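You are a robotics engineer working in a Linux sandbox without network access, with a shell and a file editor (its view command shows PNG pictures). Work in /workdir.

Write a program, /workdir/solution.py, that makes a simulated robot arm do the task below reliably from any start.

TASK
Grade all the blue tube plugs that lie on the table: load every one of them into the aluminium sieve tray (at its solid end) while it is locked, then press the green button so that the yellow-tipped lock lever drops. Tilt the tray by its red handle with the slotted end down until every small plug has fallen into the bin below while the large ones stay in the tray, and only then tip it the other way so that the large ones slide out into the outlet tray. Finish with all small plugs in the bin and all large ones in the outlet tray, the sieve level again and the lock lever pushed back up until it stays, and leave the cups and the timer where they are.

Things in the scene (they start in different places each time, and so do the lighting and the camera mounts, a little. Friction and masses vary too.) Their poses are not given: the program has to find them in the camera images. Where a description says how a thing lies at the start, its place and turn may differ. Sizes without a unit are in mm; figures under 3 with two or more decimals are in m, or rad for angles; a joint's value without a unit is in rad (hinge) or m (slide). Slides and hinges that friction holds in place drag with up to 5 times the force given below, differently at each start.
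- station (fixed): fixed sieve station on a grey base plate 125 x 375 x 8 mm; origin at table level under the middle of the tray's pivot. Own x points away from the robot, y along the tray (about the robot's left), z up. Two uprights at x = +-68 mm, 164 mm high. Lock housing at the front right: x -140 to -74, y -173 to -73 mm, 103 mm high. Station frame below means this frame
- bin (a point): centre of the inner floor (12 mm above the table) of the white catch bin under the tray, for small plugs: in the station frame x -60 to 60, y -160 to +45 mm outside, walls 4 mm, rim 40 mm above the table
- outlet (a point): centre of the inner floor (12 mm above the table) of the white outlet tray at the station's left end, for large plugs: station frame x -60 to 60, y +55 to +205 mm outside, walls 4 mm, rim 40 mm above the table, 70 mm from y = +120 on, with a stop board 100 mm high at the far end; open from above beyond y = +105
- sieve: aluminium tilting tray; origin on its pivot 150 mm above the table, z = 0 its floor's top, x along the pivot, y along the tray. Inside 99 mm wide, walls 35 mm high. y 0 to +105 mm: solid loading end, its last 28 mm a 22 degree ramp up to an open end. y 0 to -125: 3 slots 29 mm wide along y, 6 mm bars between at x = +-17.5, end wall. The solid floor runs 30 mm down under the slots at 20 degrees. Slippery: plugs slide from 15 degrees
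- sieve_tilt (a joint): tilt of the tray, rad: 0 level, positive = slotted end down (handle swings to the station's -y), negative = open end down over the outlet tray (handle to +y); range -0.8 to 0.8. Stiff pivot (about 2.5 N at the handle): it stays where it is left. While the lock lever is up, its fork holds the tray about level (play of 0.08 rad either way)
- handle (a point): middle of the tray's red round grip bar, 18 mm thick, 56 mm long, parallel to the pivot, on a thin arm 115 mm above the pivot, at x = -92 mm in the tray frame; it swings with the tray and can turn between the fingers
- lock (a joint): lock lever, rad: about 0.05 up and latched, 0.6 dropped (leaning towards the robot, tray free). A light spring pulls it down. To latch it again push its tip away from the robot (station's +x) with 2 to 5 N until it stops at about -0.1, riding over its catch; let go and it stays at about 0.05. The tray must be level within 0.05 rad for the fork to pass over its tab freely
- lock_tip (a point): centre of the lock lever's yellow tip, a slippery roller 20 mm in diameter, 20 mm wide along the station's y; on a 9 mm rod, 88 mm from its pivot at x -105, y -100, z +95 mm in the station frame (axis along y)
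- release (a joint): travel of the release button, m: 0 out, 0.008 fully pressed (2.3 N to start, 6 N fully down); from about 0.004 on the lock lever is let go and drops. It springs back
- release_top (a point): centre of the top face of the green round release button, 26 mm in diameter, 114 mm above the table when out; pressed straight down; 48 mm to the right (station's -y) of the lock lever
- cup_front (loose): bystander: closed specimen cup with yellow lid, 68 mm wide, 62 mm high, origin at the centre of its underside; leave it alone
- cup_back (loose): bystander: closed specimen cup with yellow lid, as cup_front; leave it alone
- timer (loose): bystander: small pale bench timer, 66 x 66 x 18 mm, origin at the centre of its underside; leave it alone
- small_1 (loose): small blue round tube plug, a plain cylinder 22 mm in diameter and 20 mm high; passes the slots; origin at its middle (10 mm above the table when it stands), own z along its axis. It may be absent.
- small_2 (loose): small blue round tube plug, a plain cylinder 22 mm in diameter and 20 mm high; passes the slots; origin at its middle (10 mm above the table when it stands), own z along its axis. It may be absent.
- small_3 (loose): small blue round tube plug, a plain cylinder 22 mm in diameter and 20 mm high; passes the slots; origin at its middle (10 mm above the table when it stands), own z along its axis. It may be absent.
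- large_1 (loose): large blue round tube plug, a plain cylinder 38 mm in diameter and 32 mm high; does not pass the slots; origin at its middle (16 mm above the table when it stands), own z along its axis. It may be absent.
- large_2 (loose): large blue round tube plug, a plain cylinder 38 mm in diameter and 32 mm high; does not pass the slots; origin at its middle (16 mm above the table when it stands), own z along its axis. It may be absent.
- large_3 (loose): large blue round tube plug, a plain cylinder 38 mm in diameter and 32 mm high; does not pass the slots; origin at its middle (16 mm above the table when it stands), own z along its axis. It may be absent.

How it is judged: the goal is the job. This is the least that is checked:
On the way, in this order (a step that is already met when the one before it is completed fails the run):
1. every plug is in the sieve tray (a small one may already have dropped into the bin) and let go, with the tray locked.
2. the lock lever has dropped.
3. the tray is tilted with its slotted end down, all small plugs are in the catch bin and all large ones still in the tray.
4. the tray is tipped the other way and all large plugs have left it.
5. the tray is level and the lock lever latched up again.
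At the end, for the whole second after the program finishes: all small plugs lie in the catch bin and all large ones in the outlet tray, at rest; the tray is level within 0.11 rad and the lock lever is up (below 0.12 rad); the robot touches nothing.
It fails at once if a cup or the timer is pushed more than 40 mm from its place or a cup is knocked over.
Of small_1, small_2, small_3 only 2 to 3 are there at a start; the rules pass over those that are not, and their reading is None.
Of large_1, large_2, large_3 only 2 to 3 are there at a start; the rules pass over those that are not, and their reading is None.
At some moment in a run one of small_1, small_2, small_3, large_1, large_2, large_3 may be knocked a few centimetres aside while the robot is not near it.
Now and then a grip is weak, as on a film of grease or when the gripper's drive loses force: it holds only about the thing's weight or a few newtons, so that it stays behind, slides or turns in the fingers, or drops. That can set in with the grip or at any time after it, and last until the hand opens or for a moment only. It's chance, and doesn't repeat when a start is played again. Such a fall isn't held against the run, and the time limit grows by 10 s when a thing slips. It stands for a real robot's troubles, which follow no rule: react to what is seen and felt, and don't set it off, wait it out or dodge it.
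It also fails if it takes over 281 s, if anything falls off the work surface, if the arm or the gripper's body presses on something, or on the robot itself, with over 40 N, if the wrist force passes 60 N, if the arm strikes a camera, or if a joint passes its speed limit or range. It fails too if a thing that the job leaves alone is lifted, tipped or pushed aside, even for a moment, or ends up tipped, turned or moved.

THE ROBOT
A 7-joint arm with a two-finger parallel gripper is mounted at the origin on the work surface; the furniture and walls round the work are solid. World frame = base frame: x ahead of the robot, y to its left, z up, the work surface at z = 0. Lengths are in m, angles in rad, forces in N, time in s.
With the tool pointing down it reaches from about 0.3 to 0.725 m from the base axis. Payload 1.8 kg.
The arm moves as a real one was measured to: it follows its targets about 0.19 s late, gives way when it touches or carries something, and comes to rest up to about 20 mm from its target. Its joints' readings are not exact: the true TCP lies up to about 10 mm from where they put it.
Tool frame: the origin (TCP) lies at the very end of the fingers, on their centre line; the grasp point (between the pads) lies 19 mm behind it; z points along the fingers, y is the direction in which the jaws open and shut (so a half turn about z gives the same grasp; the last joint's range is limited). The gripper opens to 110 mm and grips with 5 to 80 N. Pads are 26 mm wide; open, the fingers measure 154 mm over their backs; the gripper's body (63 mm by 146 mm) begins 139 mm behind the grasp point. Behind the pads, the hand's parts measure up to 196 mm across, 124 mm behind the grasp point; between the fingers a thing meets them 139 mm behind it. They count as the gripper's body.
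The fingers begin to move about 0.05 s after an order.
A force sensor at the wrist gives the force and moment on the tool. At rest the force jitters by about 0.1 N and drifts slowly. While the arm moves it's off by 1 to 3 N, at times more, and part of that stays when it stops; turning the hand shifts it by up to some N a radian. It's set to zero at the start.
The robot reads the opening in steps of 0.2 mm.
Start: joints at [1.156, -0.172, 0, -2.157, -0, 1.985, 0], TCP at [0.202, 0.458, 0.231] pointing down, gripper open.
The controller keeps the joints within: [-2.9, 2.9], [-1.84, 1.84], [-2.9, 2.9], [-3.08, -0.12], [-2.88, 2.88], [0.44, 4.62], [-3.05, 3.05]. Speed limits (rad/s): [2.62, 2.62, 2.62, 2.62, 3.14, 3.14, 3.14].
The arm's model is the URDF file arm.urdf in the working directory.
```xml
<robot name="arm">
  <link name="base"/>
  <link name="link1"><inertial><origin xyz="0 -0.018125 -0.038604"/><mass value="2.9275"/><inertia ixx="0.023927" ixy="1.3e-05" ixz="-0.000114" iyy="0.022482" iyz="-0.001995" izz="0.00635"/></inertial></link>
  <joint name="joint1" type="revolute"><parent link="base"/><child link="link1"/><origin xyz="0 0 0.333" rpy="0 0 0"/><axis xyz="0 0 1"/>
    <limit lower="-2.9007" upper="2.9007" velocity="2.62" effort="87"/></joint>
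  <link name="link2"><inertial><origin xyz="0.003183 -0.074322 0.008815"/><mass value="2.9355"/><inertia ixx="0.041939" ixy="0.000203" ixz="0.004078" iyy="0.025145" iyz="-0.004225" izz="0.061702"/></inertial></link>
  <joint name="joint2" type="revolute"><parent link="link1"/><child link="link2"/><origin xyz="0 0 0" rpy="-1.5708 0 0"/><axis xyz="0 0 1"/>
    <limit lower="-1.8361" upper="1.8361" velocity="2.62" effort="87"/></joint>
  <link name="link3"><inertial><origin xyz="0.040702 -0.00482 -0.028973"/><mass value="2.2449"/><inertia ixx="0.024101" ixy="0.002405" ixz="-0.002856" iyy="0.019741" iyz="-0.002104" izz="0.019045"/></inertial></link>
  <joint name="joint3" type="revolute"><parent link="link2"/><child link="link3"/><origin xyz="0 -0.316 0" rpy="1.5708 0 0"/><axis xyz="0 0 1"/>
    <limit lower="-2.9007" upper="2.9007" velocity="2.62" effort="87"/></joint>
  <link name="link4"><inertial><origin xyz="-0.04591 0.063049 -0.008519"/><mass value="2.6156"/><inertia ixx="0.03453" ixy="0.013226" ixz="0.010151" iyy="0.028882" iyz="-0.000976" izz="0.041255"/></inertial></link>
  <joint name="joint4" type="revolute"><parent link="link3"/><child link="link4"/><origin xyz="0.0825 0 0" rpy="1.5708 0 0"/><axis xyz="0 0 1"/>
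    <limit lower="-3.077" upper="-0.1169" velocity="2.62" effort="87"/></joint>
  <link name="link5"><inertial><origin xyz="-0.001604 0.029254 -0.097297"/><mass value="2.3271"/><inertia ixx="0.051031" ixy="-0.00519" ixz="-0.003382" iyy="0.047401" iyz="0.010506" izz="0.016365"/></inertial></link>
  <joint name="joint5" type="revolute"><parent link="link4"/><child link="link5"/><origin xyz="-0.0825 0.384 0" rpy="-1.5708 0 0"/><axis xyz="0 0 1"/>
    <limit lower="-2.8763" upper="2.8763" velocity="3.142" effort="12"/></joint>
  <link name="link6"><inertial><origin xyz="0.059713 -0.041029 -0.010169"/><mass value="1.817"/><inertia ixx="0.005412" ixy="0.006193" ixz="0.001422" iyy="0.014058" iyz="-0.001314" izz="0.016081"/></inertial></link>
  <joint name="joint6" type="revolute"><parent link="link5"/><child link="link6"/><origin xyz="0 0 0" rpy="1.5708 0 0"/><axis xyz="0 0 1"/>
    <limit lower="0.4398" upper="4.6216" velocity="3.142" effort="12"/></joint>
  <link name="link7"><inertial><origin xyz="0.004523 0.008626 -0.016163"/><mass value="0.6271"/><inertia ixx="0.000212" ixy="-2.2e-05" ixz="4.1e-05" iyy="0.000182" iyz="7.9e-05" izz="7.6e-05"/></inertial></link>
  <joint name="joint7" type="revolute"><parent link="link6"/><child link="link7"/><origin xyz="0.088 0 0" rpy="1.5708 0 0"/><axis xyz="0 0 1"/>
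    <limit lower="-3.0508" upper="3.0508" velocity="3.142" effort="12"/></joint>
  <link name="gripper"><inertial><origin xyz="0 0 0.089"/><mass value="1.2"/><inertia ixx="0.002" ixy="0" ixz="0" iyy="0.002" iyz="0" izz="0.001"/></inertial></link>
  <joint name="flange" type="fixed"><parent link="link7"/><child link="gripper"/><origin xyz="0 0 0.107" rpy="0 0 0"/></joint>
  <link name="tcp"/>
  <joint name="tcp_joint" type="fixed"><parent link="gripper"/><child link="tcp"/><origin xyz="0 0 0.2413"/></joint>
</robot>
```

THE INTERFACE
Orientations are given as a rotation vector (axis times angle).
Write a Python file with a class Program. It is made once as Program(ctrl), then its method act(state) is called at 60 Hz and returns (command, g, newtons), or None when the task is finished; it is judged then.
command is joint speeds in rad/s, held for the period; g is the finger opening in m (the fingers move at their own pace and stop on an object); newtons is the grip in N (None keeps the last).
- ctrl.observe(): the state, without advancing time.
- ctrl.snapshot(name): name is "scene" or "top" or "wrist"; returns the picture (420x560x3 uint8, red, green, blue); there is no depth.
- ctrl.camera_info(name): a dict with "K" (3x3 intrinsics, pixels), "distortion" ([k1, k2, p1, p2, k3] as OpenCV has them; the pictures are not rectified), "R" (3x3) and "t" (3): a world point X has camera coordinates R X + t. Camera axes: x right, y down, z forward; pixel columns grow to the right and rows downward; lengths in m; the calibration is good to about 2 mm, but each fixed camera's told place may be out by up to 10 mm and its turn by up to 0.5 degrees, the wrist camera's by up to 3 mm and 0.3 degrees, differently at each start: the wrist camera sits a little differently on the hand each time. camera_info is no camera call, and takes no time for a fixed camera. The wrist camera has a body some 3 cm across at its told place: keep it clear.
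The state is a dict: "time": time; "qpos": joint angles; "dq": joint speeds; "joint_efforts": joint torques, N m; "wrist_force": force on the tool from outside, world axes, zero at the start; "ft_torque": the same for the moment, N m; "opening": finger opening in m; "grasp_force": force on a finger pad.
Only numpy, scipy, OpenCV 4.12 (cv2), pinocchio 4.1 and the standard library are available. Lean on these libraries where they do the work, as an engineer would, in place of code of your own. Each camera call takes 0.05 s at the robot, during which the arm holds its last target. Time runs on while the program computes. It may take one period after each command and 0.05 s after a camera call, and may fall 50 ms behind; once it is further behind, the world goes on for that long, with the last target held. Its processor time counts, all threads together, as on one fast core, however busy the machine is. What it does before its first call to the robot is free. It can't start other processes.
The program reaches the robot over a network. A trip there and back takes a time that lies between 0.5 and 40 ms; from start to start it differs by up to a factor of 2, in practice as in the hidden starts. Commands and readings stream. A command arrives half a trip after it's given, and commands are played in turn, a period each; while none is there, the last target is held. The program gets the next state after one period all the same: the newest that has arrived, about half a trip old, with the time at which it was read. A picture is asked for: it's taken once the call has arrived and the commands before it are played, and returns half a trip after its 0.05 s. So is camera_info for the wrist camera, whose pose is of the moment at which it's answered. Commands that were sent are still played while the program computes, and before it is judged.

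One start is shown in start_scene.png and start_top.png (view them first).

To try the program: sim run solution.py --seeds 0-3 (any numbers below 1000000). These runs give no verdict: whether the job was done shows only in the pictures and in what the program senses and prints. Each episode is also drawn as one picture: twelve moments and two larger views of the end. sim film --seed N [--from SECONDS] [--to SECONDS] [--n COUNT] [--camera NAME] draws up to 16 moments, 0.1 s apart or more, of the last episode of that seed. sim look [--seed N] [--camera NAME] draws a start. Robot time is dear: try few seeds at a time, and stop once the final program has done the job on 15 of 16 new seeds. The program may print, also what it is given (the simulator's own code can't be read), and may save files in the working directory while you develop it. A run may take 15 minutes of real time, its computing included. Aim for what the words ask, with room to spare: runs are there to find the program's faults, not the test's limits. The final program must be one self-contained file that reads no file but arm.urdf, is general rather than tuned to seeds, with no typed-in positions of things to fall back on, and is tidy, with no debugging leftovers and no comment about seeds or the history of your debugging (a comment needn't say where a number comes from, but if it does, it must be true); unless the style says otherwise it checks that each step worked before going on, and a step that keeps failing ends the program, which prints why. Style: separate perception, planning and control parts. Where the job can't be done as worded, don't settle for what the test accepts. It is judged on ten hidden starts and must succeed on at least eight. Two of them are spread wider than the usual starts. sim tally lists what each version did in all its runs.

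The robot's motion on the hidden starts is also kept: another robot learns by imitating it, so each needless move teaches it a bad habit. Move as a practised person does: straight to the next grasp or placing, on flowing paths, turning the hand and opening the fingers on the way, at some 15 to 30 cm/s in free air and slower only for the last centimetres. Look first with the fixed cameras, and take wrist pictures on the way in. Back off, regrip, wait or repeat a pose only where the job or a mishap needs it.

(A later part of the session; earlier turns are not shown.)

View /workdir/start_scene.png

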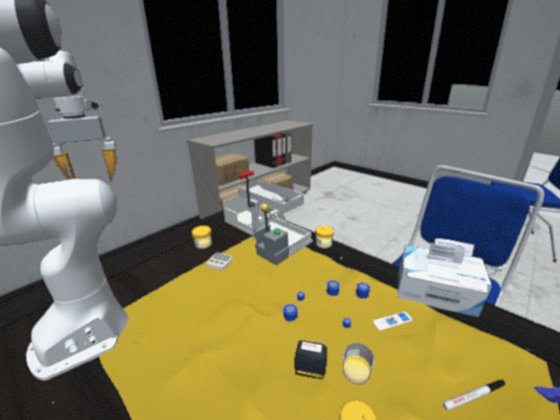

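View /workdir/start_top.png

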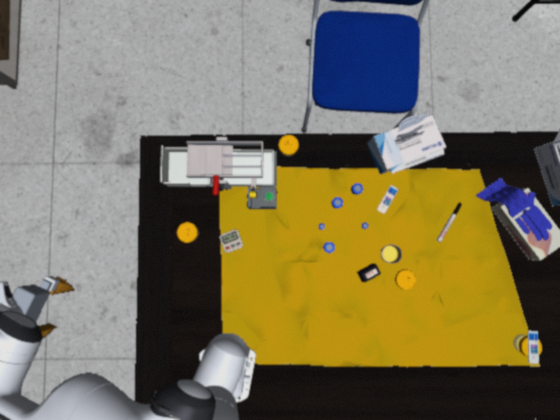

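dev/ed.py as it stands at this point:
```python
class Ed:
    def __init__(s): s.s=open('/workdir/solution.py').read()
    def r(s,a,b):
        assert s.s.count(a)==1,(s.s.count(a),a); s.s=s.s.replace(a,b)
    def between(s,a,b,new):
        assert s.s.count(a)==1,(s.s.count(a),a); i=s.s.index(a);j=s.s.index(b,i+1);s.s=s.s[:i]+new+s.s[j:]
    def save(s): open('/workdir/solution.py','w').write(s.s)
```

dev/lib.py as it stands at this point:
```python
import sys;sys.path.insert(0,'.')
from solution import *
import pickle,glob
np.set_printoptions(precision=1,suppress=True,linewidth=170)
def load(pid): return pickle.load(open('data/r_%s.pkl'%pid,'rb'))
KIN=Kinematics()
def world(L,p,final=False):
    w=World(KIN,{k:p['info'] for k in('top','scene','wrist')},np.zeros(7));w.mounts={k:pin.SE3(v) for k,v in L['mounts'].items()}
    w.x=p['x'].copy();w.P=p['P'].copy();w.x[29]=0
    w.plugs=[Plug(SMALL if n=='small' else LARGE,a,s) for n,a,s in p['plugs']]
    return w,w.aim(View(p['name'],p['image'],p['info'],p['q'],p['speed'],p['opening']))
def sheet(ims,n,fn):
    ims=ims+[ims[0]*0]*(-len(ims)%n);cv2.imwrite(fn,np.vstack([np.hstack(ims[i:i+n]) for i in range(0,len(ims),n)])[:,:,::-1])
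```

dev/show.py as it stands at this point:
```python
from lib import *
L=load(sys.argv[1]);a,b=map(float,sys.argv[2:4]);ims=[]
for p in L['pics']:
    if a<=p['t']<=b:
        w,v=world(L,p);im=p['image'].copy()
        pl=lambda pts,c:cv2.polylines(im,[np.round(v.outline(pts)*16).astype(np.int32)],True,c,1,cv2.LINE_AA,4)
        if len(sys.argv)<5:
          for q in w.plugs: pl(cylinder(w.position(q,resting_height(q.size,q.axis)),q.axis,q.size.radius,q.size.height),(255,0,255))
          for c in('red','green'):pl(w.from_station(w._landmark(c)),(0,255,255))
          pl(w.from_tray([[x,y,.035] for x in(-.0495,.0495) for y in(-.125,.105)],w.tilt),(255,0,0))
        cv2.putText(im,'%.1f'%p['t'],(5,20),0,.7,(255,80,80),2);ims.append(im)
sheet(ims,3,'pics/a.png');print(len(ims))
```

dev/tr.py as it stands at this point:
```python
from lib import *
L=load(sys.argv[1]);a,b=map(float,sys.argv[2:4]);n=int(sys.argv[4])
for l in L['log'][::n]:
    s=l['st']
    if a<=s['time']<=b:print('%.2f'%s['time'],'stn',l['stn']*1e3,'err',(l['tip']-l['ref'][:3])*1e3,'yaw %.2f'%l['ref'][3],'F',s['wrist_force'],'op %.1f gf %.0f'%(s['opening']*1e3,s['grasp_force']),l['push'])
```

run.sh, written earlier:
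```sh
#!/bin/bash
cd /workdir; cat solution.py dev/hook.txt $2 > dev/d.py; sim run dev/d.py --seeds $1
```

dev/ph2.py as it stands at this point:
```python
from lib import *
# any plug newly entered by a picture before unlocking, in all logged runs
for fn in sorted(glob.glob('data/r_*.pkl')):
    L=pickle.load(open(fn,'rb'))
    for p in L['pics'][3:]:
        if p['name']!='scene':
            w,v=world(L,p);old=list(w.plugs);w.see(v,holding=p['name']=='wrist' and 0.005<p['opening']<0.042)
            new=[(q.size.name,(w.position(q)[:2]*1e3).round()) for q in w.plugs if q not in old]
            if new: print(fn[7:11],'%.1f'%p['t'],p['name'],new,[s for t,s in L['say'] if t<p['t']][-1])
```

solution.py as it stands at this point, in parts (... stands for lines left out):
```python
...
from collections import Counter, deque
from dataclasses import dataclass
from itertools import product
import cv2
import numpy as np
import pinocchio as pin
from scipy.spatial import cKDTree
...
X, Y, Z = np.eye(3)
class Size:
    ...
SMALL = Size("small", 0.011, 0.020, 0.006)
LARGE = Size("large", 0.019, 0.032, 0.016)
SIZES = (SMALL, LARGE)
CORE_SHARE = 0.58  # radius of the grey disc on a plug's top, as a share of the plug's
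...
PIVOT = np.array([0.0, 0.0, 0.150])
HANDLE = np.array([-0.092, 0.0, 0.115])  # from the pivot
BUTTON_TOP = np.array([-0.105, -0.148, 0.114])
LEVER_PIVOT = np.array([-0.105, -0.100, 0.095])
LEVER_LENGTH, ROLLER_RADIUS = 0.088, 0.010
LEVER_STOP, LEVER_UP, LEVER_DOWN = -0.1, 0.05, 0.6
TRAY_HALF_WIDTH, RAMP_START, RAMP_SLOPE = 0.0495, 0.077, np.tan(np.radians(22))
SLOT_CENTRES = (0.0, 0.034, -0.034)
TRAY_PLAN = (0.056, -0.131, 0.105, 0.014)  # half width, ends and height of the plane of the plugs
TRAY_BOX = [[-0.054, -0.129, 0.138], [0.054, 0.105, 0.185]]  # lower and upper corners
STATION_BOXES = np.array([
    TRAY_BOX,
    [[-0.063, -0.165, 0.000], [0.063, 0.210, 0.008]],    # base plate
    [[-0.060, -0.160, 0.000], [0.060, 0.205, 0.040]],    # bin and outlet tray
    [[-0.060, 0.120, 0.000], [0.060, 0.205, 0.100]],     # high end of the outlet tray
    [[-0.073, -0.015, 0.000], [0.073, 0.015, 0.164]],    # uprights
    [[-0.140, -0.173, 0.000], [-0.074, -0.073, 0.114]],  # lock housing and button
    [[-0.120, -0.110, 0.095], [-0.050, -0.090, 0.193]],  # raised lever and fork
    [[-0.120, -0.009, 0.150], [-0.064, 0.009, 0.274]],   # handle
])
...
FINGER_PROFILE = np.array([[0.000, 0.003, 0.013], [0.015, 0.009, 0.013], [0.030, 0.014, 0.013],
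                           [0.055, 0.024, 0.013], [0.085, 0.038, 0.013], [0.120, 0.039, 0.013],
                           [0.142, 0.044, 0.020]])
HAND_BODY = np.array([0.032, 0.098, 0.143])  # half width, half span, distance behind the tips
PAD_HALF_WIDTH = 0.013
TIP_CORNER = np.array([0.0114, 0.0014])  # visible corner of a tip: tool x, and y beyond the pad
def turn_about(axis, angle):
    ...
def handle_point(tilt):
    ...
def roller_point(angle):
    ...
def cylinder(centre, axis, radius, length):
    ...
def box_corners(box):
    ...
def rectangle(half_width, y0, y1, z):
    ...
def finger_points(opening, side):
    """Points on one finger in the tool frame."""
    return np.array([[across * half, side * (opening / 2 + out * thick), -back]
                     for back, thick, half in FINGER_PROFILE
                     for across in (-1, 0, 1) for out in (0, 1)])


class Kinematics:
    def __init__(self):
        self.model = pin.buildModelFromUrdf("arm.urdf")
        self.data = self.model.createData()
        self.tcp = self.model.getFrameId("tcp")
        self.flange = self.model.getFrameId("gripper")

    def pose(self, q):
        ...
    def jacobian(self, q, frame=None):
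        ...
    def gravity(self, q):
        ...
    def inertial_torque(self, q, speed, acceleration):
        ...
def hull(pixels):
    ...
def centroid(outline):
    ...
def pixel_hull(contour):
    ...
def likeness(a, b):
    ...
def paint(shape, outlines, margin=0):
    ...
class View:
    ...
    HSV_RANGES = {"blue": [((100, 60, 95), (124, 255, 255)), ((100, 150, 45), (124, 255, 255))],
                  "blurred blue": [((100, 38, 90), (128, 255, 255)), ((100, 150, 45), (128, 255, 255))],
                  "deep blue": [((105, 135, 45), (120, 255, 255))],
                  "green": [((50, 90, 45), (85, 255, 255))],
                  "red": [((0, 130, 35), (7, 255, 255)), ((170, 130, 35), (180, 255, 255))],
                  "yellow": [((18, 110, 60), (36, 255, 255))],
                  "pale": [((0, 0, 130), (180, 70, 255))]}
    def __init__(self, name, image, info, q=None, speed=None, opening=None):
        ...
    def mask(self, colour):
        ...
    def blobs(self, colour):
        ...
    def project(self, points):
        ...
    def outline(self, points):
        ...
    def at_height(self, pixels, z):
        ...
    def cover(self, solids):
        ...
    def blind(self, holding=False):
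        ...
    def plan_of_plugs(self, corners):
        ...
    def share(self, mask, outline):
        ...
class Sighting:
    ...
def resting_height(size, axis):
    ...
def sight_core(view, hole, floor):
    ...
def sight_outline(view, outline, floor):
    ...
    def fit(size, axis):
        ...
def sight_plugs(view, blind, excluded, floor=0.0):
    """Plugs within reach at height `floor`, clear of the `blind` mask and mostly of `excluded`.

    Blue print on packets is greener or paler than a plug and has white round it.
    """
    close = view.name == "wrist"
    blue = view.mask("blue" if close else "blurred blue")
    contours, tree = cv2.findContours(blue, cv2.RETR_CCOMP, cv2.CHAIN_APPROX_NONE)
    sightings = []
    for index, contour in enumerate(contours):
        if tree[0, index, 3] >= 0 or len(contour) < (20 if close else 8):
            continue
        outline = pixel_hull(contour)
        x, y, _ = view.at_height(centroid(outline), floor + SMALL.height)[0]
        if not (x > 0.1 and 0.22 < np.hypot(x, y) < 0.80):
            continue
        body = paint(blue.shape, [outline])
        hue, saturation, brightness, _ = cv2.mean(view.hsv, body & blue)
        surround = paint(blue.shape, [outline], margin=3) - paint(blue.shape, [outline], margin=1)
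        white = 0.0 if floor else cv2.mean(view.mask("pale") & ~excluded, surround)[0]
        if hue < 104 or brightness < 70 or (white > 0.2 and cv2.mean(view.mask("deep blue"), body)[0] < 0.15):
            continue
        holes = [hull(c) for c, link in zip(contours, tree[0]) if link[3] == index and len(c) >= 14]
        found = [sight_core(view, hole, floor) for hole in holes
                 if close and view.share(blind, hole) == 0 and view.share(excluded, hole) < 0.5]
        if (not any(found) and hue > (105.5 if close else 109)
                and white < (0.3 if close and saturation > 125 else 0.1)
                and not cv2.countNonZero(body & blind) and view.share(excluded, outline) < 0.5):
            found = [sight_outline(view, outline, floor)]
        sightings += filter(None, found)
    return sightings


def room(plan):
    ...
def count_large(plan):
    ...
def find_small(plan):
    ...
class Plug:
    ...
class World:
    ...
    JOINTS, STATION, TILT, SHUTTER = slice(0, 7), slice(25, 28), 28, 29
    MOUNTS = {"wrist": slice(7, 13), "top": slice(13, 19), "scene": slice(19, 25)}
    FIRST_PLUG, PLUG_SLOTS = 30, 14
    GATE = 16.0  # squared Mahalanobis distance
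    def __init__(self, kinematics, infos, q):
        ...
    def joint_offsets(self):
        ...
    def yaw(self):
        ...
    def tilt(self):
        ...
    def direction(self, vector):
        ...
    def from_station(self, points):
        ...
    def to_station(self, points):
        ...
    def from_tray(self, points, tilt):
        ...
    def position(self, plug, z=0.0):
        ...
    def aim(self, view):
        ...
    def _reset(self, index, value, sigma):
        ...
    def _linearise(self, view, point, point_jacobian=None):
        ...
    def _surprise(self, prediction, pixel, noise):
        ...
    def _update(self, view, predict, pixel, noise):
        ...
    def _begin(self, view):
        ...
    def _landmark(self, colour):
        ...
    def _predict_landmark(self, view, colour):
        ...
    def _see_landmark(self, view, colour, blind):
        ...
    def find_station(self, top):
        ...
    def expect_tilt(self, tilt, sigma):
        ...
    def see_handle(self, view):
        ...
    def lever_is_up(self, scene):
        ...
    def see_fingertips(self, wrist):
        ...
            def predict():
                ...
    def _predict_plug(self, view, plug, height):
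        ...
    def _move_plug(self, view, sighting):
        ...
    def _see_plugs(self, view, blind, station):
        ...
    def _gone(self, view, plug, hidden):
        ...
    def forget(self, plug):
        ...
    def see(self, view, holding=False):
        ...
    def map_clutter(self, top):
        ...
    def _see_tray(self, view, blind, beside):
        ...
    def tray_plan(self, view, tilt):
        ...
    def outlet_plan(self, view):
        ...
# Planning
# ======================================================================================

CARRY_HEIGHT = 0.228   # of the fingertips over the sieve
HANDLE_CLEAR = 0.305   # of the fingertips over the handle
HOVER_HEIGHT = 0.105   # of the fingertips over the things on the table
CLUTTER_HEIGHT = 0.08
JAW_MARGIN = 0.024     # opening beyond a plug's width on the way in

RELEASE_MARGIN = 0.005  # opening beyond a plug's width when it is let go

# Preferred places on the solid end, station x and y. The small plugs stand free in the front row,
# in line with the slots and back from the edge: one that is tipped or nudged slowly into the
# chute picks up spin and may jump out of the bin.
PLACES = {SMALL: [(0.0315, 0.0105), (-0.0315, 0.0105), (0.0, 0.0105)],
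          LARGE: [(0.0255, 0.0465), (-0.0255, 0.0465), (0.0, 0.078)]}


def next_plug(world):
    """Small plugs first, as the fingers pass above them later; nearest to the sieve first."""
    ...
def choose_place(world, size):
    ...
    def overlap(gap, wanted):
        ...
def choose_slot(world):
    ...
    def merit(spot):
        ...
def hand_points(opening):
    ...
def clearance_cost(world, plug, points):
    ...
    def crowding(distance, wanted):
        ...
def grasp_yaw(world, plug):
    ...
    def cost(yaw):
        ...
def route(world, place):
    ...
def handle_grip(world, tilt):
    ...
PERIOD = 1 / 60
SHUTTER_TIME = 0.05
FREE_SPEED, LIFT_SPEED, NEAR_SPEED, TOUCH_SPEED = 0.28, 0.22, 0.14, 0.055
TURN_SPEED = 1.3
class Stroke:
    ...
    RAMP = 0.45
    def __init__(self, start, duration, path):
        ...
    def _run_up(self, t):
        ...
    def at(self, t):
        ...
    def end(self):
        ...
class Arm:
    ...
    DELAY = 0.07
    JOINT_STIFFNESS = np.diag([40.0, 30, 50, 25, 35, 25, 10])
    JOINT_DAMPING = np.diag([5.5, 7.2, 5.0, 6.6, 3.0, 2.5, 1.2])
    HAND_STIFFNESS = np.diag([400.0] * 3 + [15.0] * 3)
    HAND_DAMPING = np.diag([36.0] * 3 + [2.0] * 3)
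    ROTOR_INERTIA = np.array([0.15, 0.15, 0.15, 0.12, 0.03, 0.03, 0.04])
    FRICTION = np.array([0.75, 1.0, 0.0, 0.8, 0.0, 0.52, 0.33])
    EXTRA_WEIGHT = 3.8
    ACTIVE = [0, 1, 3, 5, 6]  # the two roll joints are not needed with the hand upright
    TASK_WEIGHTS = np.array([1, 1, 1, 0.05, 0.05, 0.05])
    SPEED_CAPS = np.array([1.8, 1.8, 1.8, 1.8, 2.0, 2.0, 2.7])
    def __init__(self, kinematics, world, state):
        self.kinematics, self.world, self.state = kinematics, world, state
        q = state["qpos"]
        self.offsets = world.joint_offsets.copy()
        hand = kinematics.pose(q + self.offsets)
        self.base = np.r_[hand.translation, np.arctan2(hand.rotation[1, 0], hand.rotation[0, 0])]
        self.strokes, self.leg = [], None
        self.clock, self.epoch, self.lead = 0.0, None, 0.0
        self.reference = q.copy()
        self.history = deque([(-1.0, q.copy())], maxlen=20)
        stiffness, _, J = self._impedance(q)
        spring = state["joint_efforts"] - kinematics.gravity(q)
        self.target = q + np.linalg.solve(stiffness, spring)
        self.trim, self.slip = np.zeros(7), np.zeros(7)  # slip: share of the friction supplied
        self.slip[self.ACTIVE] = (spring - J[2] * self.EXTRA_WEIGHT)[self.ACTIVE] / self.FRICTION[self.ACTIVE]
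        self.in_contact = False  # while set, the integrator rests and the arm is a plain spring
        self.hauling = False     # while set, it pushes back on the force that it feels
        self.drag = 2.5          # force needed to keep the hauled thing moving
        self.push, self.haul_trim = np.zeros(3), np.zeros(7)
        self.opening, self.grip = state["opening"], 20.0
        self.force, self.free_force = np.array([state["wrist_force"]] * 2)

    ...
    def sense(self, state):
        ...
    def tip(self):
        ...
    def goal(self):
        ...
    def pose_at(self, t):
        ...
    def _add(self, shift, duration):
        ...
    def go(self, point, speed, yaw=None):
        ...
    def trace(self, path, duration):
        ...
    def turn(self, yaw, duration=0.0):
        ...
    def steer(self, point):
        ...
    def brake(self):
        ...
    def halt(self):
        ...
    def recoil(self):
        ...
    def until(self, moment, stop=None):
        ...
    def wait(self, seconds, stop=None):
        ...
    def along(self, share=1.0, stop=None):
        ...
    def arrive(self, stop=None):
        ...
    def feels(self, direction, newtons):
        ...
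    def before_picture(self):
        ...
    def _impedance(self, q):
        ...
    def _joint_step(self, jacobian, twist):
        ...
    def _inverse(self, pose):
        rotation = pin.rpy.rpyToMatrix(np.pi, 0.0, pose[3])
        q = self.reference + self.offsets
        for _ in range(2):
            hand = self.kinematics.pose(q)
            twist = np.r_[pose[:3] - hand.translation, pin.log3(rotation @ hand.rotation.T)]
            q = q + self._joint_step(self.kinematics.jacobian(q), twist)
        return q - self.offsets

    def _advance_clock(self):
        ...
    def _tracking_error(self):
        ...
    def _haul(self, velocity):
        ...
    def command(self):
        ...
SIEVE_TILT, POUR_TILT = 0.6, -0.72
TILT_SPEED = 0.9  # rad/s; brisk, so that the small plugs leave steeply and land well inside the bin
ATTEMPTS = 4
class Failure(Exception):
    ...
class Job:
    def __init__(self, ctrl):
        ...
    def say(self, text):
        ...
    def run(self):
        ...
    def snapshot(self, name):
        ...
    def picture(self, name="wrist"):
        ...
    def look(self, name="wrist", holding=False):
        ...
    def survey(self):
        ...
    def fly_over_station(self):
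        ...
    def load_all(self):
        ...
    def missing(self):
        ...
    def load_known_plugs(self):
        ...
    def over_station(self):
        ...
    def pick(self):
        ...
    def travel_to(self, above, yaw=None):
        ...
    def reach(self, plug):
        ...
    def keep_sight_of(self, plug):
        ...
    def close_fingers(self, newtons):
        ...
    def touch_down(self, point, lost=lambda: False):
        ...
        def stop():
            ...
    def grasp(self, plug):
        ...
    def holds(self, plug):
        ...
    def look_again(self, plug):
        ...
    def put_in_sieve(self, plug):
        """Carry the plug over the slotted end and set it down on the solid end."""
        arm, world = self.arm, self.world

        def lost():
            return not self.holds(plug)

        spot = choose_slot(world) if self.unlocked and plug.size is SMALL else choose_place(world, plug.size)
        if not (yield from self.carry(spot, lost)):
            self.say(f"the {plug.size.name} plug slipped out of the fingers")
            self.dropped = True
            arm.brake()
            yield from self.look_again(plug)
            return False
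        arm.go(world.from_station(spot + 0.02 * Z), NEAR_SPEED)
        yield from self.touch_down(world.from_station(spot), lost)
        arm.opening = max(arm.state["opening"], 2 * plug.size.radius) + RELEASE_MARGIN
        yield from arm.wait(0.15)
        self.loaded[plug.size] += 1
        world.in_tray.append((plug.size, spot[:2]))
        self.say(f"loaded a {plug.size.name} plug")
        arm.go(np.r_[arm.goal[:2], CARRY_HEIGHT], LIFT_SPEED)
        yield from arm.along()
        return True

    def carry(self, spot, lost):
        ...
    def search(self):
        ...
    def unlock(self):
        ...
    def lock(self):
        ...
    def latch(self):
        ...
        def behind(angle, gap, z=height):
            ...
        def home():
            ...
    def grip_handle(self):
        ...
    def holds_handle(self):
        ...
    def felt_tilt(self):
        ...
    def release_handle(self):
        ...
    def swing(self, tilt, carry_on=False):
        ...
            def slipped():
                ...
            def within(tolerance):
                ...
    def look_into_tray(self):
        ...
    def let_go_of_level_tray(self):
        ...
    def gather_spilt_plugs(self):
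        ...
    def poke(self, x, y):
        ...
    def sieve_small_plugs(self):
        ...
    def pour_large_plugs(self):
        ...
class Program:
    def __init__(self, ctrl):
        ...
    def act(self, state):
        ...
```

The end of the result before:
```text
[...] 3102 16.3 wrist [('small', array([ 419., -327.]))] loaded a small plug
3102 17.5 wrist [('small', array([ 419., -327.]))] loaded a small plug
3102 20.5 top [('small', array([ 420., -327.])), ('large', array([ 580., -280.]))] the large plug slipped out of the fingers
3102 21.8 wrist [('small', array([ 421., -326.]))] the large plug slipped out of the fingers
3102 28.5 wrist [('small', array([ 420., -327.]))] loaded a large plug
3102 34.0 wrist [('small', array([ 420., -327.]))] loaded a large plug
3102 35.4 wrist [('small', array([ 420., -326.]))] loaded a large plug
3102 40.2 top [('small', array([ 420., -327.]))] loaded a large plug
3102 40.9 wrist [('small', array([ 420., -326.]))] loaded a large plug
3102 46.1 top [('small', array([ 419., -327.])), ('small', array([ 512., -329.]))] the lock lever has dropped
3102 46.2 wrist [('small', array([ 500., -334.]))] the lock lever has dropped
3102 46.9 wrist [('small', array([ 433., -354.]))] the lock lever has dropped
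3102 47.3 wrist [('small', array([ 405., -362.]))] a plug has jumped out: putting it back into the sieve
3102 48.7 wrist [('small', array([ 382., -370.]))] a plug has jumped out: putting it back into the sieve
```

```bash
cd /workdir && python3 - <<'EOF'
import sys;sys.path.insert(0,'dev')
from ed import Ed
e=Ed()
e.r('''        rotation = pin.rpy.rpyToMatrix(np.pi, 0.0, pose[3])
        q = self.reference + self.offsets
        for _ in range(2):
            hand = self.kinematics.pose(q)
            twist = np.r_[pose[:3] - hand.translation, pin.log3(rotation @ hand.rotation.T)]
''','''        point, rotation = within_reach(pose[:3]), pin.rpy.rpyToMatrix(np.pi, 0.0, pose[3])
        q = self.reference + self.offsets
        for _ in range(2):
            hand = self.kinematics.pose(q)
            twist = np.r_[point - hand.translation, pin.log3(rotation @ hand.rotation.T)]
''')
e.r('''class Kinematics:
''','''def within_reach(point):
    """The fingertip position drawn in towards the base, if need be, so that the elbow stays bent."""
    reach = 0.088 + np.sqrt(0.708 ** 2 - (point[2] + 0.015) ** 2)
    return np.r_[point[:2] * min(1.0, reach / np.linalg.norm(point[:2])), point[2]]


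class Kinematics:
''')
e.r('''        if hue < 104 or brightness < 70 or (white > 0.2 and cv2.mean(view.mask("deep blue"), body)[0] < 0.15):
''','''        faint = cv2.mean(view.mask("deep blue"), body)[0] < 0.15
        if hue < 104 or brightness < 70 or (faint and white > 0.2):
''')
e.r('''        self.slip[self.ACTIVE] = (spring - J[2] * self.EXTRA_WEIGHT)[self.ACTIVE] / self.FRICTION[self.ACTIVE]
''','''        friction = spring - J[2] * self.EXTRA_WEIGHT
        self.slip[self.ACTIVE] = friction[self.ACTIVE] / self.FRICTION[self.ACTIVE]
''')
e.r('''        spot = choose_slot(world) if self.unlocked and plug.size is SMALL else choose_place(world, plug.size)
''','''        spilt_small = self.unlocked and plug.size is SMALL
        spot = choose_slot(world) if spilt_small else choose_place(world, plug.size)
''')
e.r('''# in line with the slots and back from the edge: one that is tipped or nudged slowly into the
# chute picks up spin and may jump out of the bin.''','''# in line with the slots and just back from the edge: the faster one leaves the chute, or the more
# it spins, the likelier it is to bounce out of the bin.''')
e.r("JAW_MARGIN = 0.024     # opening beyond a plug's width on the way in\n\nRELEASE","JAW_MARGIN = 0.024     # opening beyond a plug's width on the way in\nRELEASE")
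e.save()
EOF
python3 - <<'EOF'
import re,ast,collections
s=open('/workdir/solution.py').read()
print('maxlen',max(map(len,s.splitlines())))
t=ast.parse(s);names=set()
for n in ast.walk(t):
    if isinstance(n,(ast.FunctionDef,ast.ClassDef)):names.add(n.name)
    if isinstance(n,ast.Name) and isinstance(n.ctx,ast.Store):names.add(n.id)
    if isinstance(n,ast.Attribute) and isinstance(n.ctx,ast.Store):names.add(n.attr)
    if isinstance(n,ast.alias):names.add(n.asname or n.name)
print([n for n in names if len(re.findall(r'\b'+n+r'\b',s))<2])
import sys;sys.path.insert(0,'.');sys.path.insert(0,'dev')
from lib import *
# how near did logged runs come to the reach bound
m=1
for fn in glob.glob('data/r_*.pkl'):
    for l in pickle.load(open(fn,'rb'))['log'][::10]:
        p=l['tip'];m=min(m,0.088+np.sqrt(.708**2-(p[2]+.015)**2)-np.hypot(*p[:2]))
print(m)
EOF
cat > dev/fC.txt <<'EOF'

# forced faults C: large dropped on the bars, fake wedge
_F=Counter()
_carry=Job.carry
def _c(self,spot,lost):
    _F['carry']+=1;n=_F['carry'];arm=self.arm
    g=_carry(self,spot,lost)
    while True:
        p=self.world.to_station(arm.tip)
        if n==3 and p[1]>-0.13: arm.opening=0.07; self.holds=lambda plug:False
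        try: next(g)
        except StopIteration as e:
            self.__dict__.pop('holds',None); return e.value
        yield
Job.carry=_c
_fs=find_small
def find_small(plan):
    _F['fs']+=1
    return (0.0,-0.06) if _F['fs']==1 else _fs(plan)
EOF
dev/run.sh 19 dev/fC.txt
```

```text
maxlen 107
['Program']
0.03983230498924806
seed 19: ran (58.01 s, 0.15 s of it while the program computed)
  peaks (forces smoothed over 0.04 s; joint_speed as a share of its limit): {'wrist_N': 12.16, 'joint_speed': 0.3}
  printed:
       0.1 s  found 2 small and 3 large plugs
    pid 3545
       8.4 s  loaded a small plug
      15.2 s  loaded a small plug
      20.2 s  the large plug slipped out of the fingers
      27.3 s  loaded a large plug
      35.0 s  loaded a large plug
      38.0 s  the lock lever has dropped
      42.0 s  a small plug is still in the tray: poking it through
      49.9 s  the small plugs have gone through
      52.5 s  the tray is empty; 2 plugs are in view in the outlet tray
      56.5 s  the sieve is locked, -0.007 rad off level
      56.6 s  done
seed 19 drawn, picture: /workdir/pics/film_58_19.png
1 run
```

```bash
cd /workdir && python3 dev/show.py 3545 19.5 57 raw; python3 - <<'EOF'
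import cv2
im=cv2.imread('/workdir/pics/a.png');print(im.shape)
t=[im[r:r+420,c:c+560] for r in range(0,im.shape[0],420) for c in range(0,1680,560)]
import numpy as np
t+=[t[0]*0]*(-len(t)%5)
cv2.imwrite('/workdir/pics/a.png',cv2.resize(np.vstack([np.hstack(t[i:i+5]) for i in range(0,len(t),5)]),None,fx=.7,fy=.7,interpolation=cv2.INTER_AREA))
EOF
python3 dev/tr.py 3545 43 47.5 10
```

View /workdir/pics/a.png

```text
28
(4200, 1680, 3)
43.07 stn [-68.9   1.3 254.4] err [ 1.7  0.2 -1.5] yaw -0.10 F [ 0.6 -0.1 -2. ] op 59.9 gf 0 [ 0. -0. -0.]
43.23 stn [-68.3   1.4 285.1] err [ 2.   0.6 -2. ] yaw -0.10 F [ 0.2 -0.2  0.5] op 59.9 gf 0 [ 0. -0. -0.]
43.40 stn [-58.   -9.  311.4] err [ 0.8  0.2 -0. ] yaw -0.10 F [-2.3  1.4  2. ] op 59.9 gf 0 [ 0. -0. -0.]
43.57 stn [-26.4 -37.5 315.9] err [ 0.9 -1.2  1.2] yaw -0.10 F [ 0.8 -0.9  1.3] op 27.7 gf 0 [ 0. -0. -0.]
43.73 stn [ -6.  -58.2 302.3] err [-2.4 -1.2 -0.4] yaw -0.10 F [ 0.2 -2.1  1. ] op 0.9 gf 0 [ 0. -0. -0.]
43.90 stn [ -0.7 -60.9 269.4] err [-0.8 -0.8 -0.5] yaw -0.10 F [-0.5  0.2 -0.3] op 0.5 gf 0 [ 0. -0. -0.]
44.07 stn [ -1.2 -61.1 232.1] err [-1.3 -1.  -1.4] yaw -0.10 F [ 0.6 -0.2 -0.1] op 0.5 gf 0 [ 0. -0. -0.]
44.23 stn [ -1.4 -61.3 205.6] err [-1.5 -1.2 -0.7] yaw -0.10 F [ 0.7  0.3 -0.9] op 0.5 gf 0 [ 0. -0. -0.]
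44.40 stn [ -1.1 -61.3 194.7] err [-1.2 -1.2  0. ] yaw -0.10 F [ 0.2 -0.4  0.1] op 0.5 gf 0 [ 0. -0. -0.]
44.57 stn [ -0.7 -61.3 185.8] err [-0.8 -1.2  0.3] yaw -0.10 F [-0.2 -0.2  0. ] op 0.5 gf 0 [ 0. -0. -0.]
44.73 stn [ -0.3 -60.4 176.6] err [-0.3 -0.3  0.3] yaw -0.10 F [0.  0.2 0.5] op 0.5 gf 0 [ 0. -0. -0.]
44.90 stn [  1.2 -59.  168.3] err [1.3 0.8 1.2] yaw -0.10 F [0.9 0.2 1.1] op 0.5 gf 0 [ 0. -0. -0.]
45.07 stn [  1.9 -58.6 161. ] err [2.  1.2 2.9] yaw -0.10 F [-0.2  0.4  2.4] op 0.5 gf 1 [ 0. -0. -0.]
45.23 stn [  1.6 -58.6 156.8] err [1.7 1.2 4.8] yaw -0.10 F [0.4 0.7 2.2] op 0.5 gf 1 [ 0. -0. -0.]
45.40 stn [  1.3 -58.6 155.1] err [1.5 1.2 4.1] yaw -0.10 F [0.6 0.6 2.1] op 0.5 gf 1 [ 0. -0. -0.]
45.57 stn [  1.4 -58.6 154.3] err [1.5 1.2 1.7] yaw -0.10 F [0.1 0.5 1. ] op 0.5 gf 1 [ 0. -0. -0.]
45.73 stn [ -0.  -58.7 165.9] err [ 0.1  1.3 -5.8] yaw -0.10 F [-0.2  0.5 -2.4] op 0.5 gf 0 [ 0. -0. -0.]
45.90 stn [  0.7 -59.9 199.6] err [ 0.7  0.1 -7.5] yaw -0.10 F [ 0.2  0.7 -0.1] op 45.4 gf 0 [ 0. -0. -0.]
46.07 stn [  1.2 -61.3 238.8] err [ 1.1 -1.4 -5. ] yaw -0.10 F [-0.4 -0.2 -0.1] op 59.5 gf 0 [ 0. -0. -0.]
46.33 stn [  1.2 -61.3 292.9] err [ 1.1 -1.6 -3.4] yaw -0.10 F [ 0.2 -0.1  2. ] op 59.9 gf 0 [ 0. -0. -0.]
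46.50 stn [ -6.3 -56.4 301. ] err [ 1.1 -3.2 -3.9] yaw -0.10 F [ 1.2 -2.5  0.5] op 59.9 gf 0 [ 0. -0. -0.]
46.67 stn [-37.9 -30.3 300.9] err [-1.3 -1.3 -4. ] yaw -0.10 F [ 0.8  0.4 -0.4] op 59.9 gf 0 [ 0. -0. -0.]
46.83 stn [-65.7  -6.2 295.9] err [-1.8 -0.1 -4.1] yaw -0.10 F [-2.1  1.6  0.5] op 59.9 gf 0 [ 0. -0. -0.]
47.00 stn [-71.7  -1.5 277.6] err [-1.8 -0.6 -3.3] yaw -0.10 F [ 0.4  0.7 -1.1] op 59.9 gf 0 [ 0. -0. -0.]
47.17 stn [-72.5  -1.7 257. ] err [-2.6 -0.7 -1.5] yaw -0.10 F [ 0.2 -0.3 -1.1] op 59.9 gf 0 [ 0. -0. -0.]
47.33 stn [-71.6  -1.7 246.3] err [-1.7 -0.7 -0.5] yaw -0.10 F [ 0.1  0.2 -0.7] op 59.9 gf 0 [ 0. -0. -0.]
47.50 stn [-70.8  -1.6 244.7] err [-0.9 -0.7 -1.3] yaw -0.10 F [0.1 0.3 0.1] op 21.2 gf 1 [ 0. -0. -0.]
```

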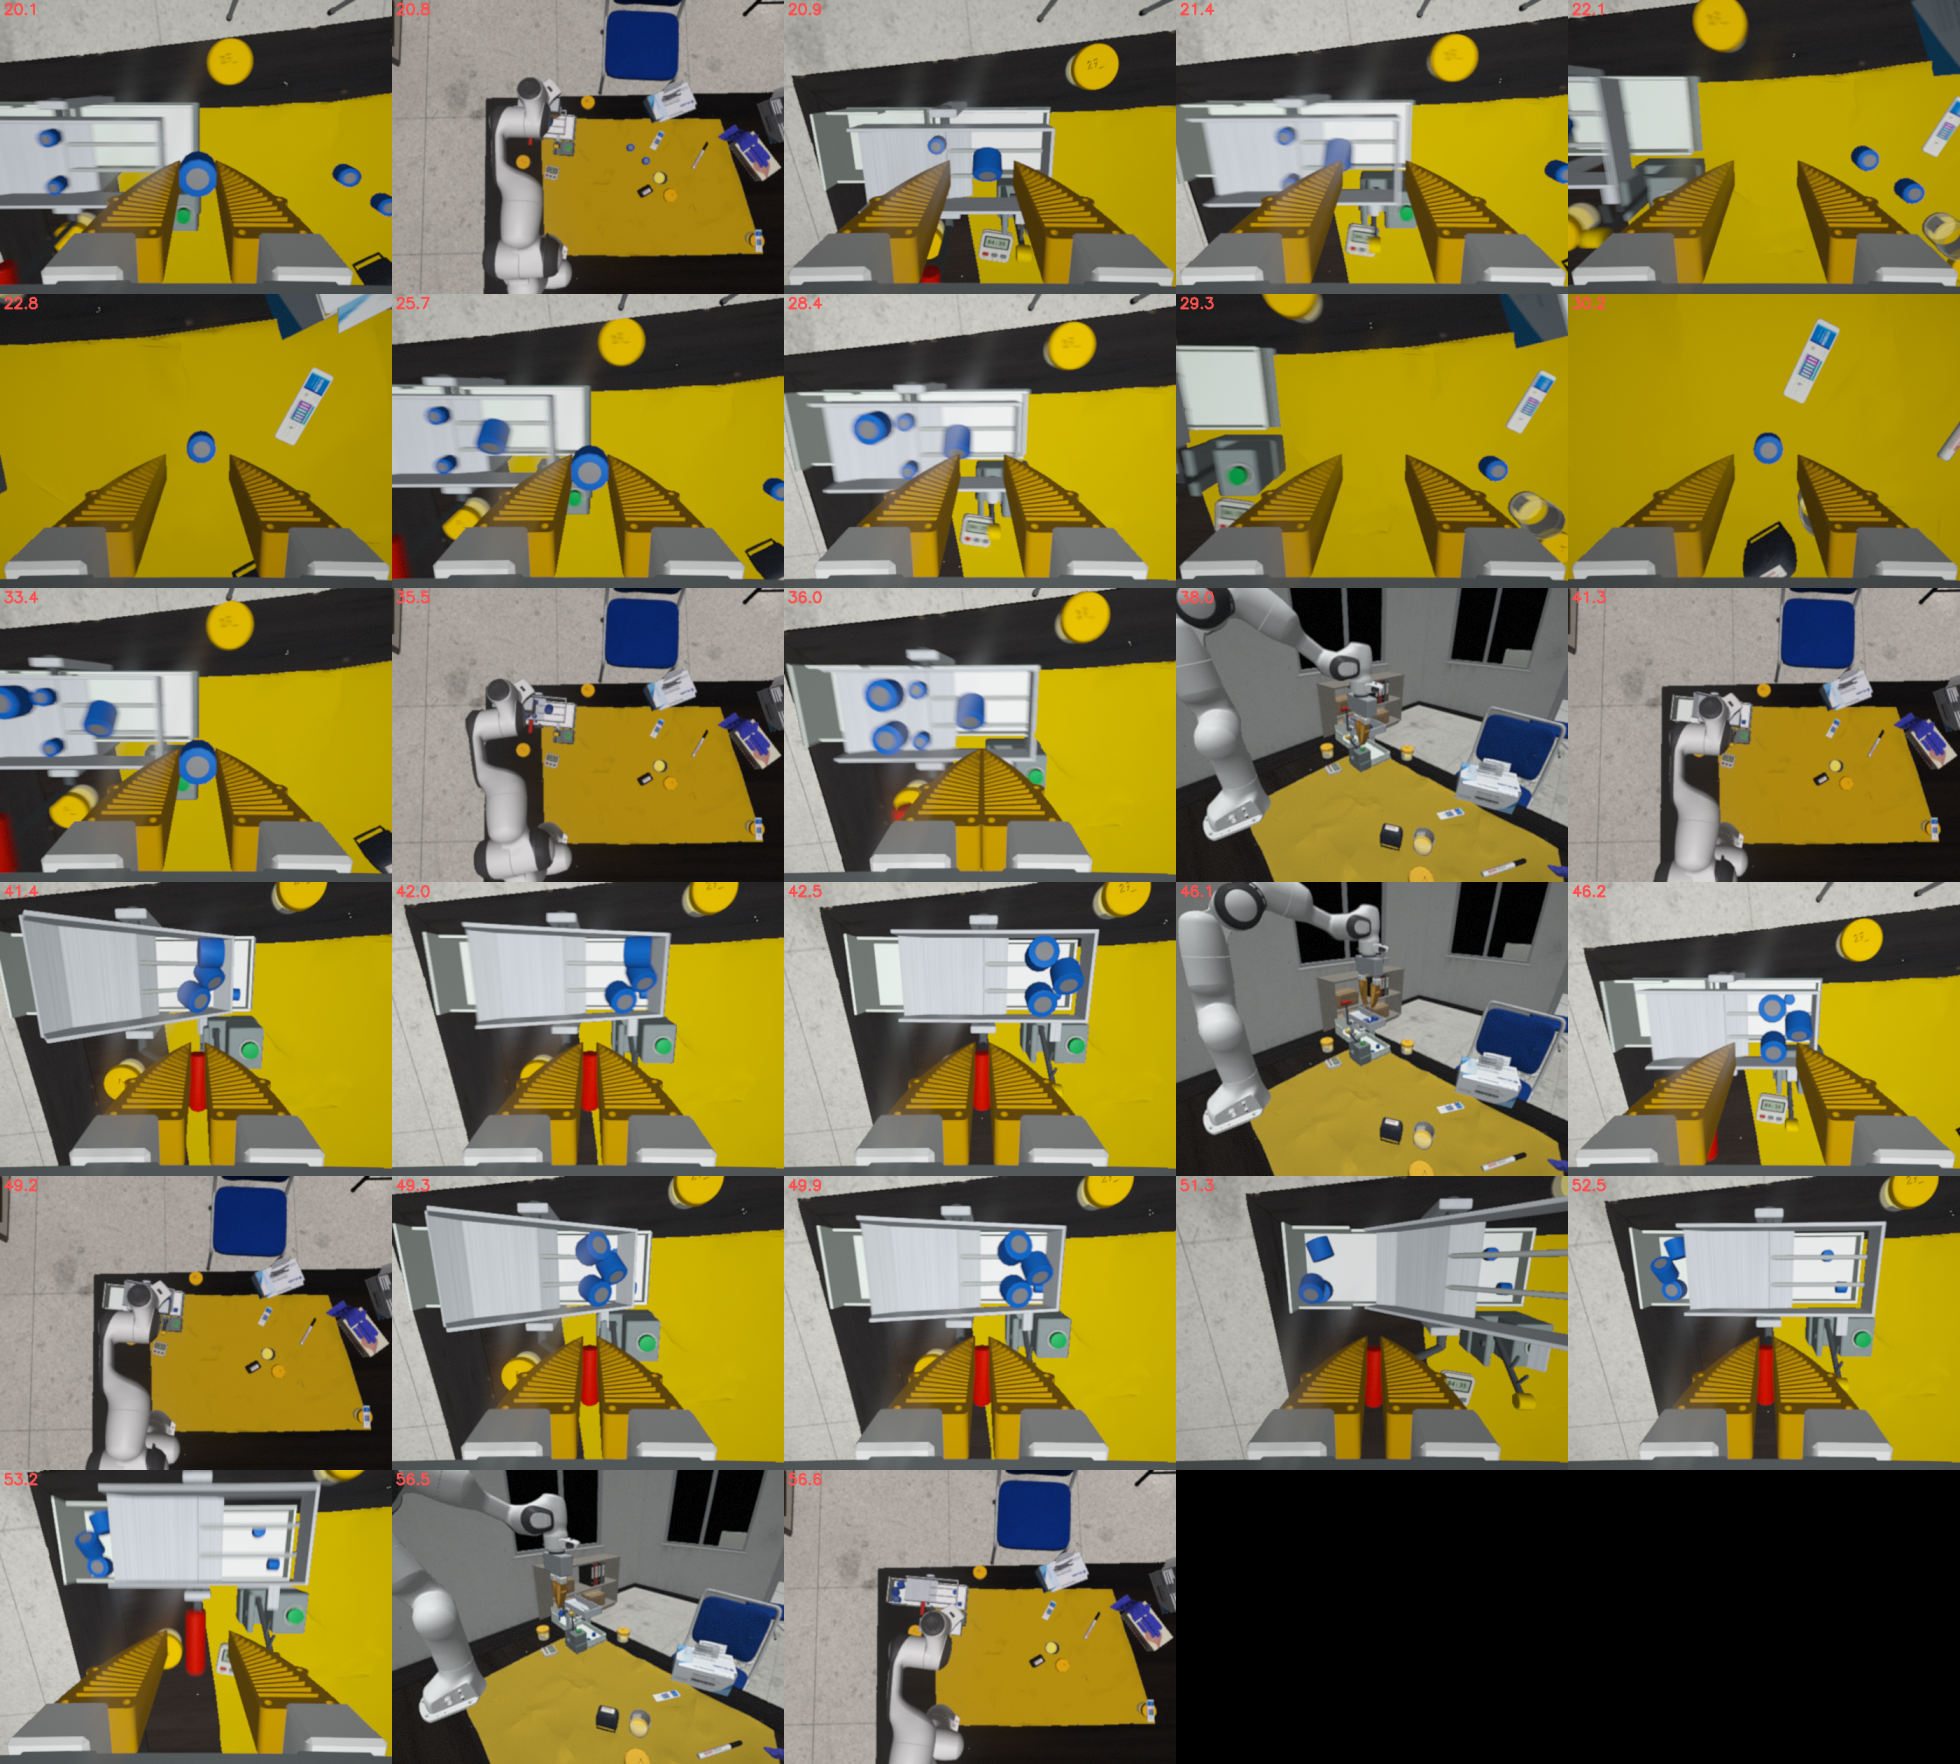

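```bash
cd /workdir && md5sum solution.py && sim run solution.py --seeds 100-103 | tee /tmp/v1.txt
```

```text
326712ca05c8620ce4492e213da5541a  solution.py
seed 100: ran (51.91 s)
  peaks (forces smoothed over 0.04 s; joint_speed as a share of its limit): {'wrist_N': 16.24, 'joint_speed': 0.28}
  printed:
       0.1 s  found 2 small and 3 large plugs
       8.8 s  loaded a small plug
      16.0 s  loaded a small plug
      22.4 s  loaded a large plug
      29.5 s  loaded a large plug
      36.8 s  loaded a large plug
      39.9 s  the lock lever has dropped
      44.0 s  the small plugs have gone through
      46.5 s  the tray is empty; 3 plugs are in view in the outlet tray
      50.5 s  the sieve is locked, -0.012 rad off level
      50.6 s  done
seed 101: ran (52.03 s)
  peaks (forces smoothed over 0.04 s; joint_speed as a share of its limit): {'wrist_N': 15.53, 'joint_speed': 0.43}
  printed:
       0.2 s  found 3 small and 2 large plugs
       8.4 s  loaded a small plug
      15.4 s  loaded a small plug
      22.7 s  loaded a small plug
      29.6 s  loaded a large plug
      37.1 s  loaded a large plug
      40.0 s  the lock lever has dropped
      44.1 s  the small plugs have gone through
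      46.7 s  the tray is empty; 2 plugs are in view in the outlet tray
      50.7 s  the sieve is locked, 0.000 rad off level
      50.7 s  done
seed 102: ran (43.73 s, 0.05 s of it while the program computed)
  peaks (forces smoothed over 0.04 s; joint_speed as a share of its limit): {'wrist_N': 14.99, 'joint_speed': 0.33}
  printed:
       0.2 s  found 2 small and 2 large plugs
       8.4 s  loaded a small plug
      15.4 s  loaded a small plug
      21.8 s  loaded a large plug
      28.8 s  loaded a large plug
      31.8 s  the lock lever has dropped
      35.9 s  the small plugs have gone through
      38.4 s  the tray is empty; 2 plugs are in view in the outlet tray
      42.4 s  the sieve is locked, -0.007 rad off level
      42.4 s  done
seed 103: ran (44.16 s)
  peaks (forces smoothed over 0.04 s; joint_speed as a share of its limit): {'wrist_N': 11.28, 'joint_speed': 0.56}
  printed:
       0.2 s  found 2 small and 2 large plugs
       8.9 s  loaded a small plug
      15.7 s  loaded a small plug
      22.2 s  loaded a large plug
      29.1 s  loaded a large plug
      32.1 s  the lock lever has dropped
      36.2 s  the small plugs have gone through
      38.8 s  the tray is empty; 2 plugs are in view in the outlet tray
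      42.8 s  the sieve is locked, 0.008 rad off level
      42.9 s  done
seed 100 drawn, picture: /workdir/pics/film_62_100.png
seed 101 drawn, picture: /workdir/pics/film_62_101.png
seed 102 drawn, picture: /workdir/pics/film_62_102.png
seed 103 drawn, picture: /workdir/pics/film_62_103.png
4 run
```

```bash
cd /workdir && cat > dev/verify.py <<'EOF'
import re,sys,subprocess,cv2,numpy as np
txt=open(sys.argv[1]).read();rows=[]
def film(seed,t,cam):
    o=subprocess.run(f'sim film --seed {seed} --from {t:.2f} --to {t+.3:.2f} --n 4 --camera {cam}',shell=True,capture_output=True,text=True).stdout.split()[-1]
    return cv2.imread(o)[:450,:600]
for m in re.finditer(r'seed (\d+): (.*?)(?=\nseed )',txt,re.S):
    s,b=m.groups();T=lambda k:float(re.findall(r'([\d.]+) s  '+k,b)[-1])
    end=cv2.imread(re.search(r'seed %s drawn, picture: (\S+)'%s,txt).group(1))
    try: ts,tp=T('the small plugs have gone'),T('the tray is empty')
    except IndexError: print(s,'incomplete');continue
    r=[cv2.resize(film(s,0,'top')[130:330,150:470],(400,250)),film(s,ts-.8,'wrist')[40:290,130:530],film(s,tp-1.1,'wrist')[40:290,130:530],film(s,tp+.7,'wrist')[0:250,80:480],cv2.resize(end[675:925,0:400],(400,250))]
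    r[0]=r[0].copy();cv2.putText(r[0],s,(3,245),0,.7,(60,60,255),2);rows.append(np.hstack(r))
cv2.imwrite('pics/a.png',np.vstack(rows))
EOF
python3 dev/verify.py /tmp/v1.txt
```

View /workdir/pics/a.png

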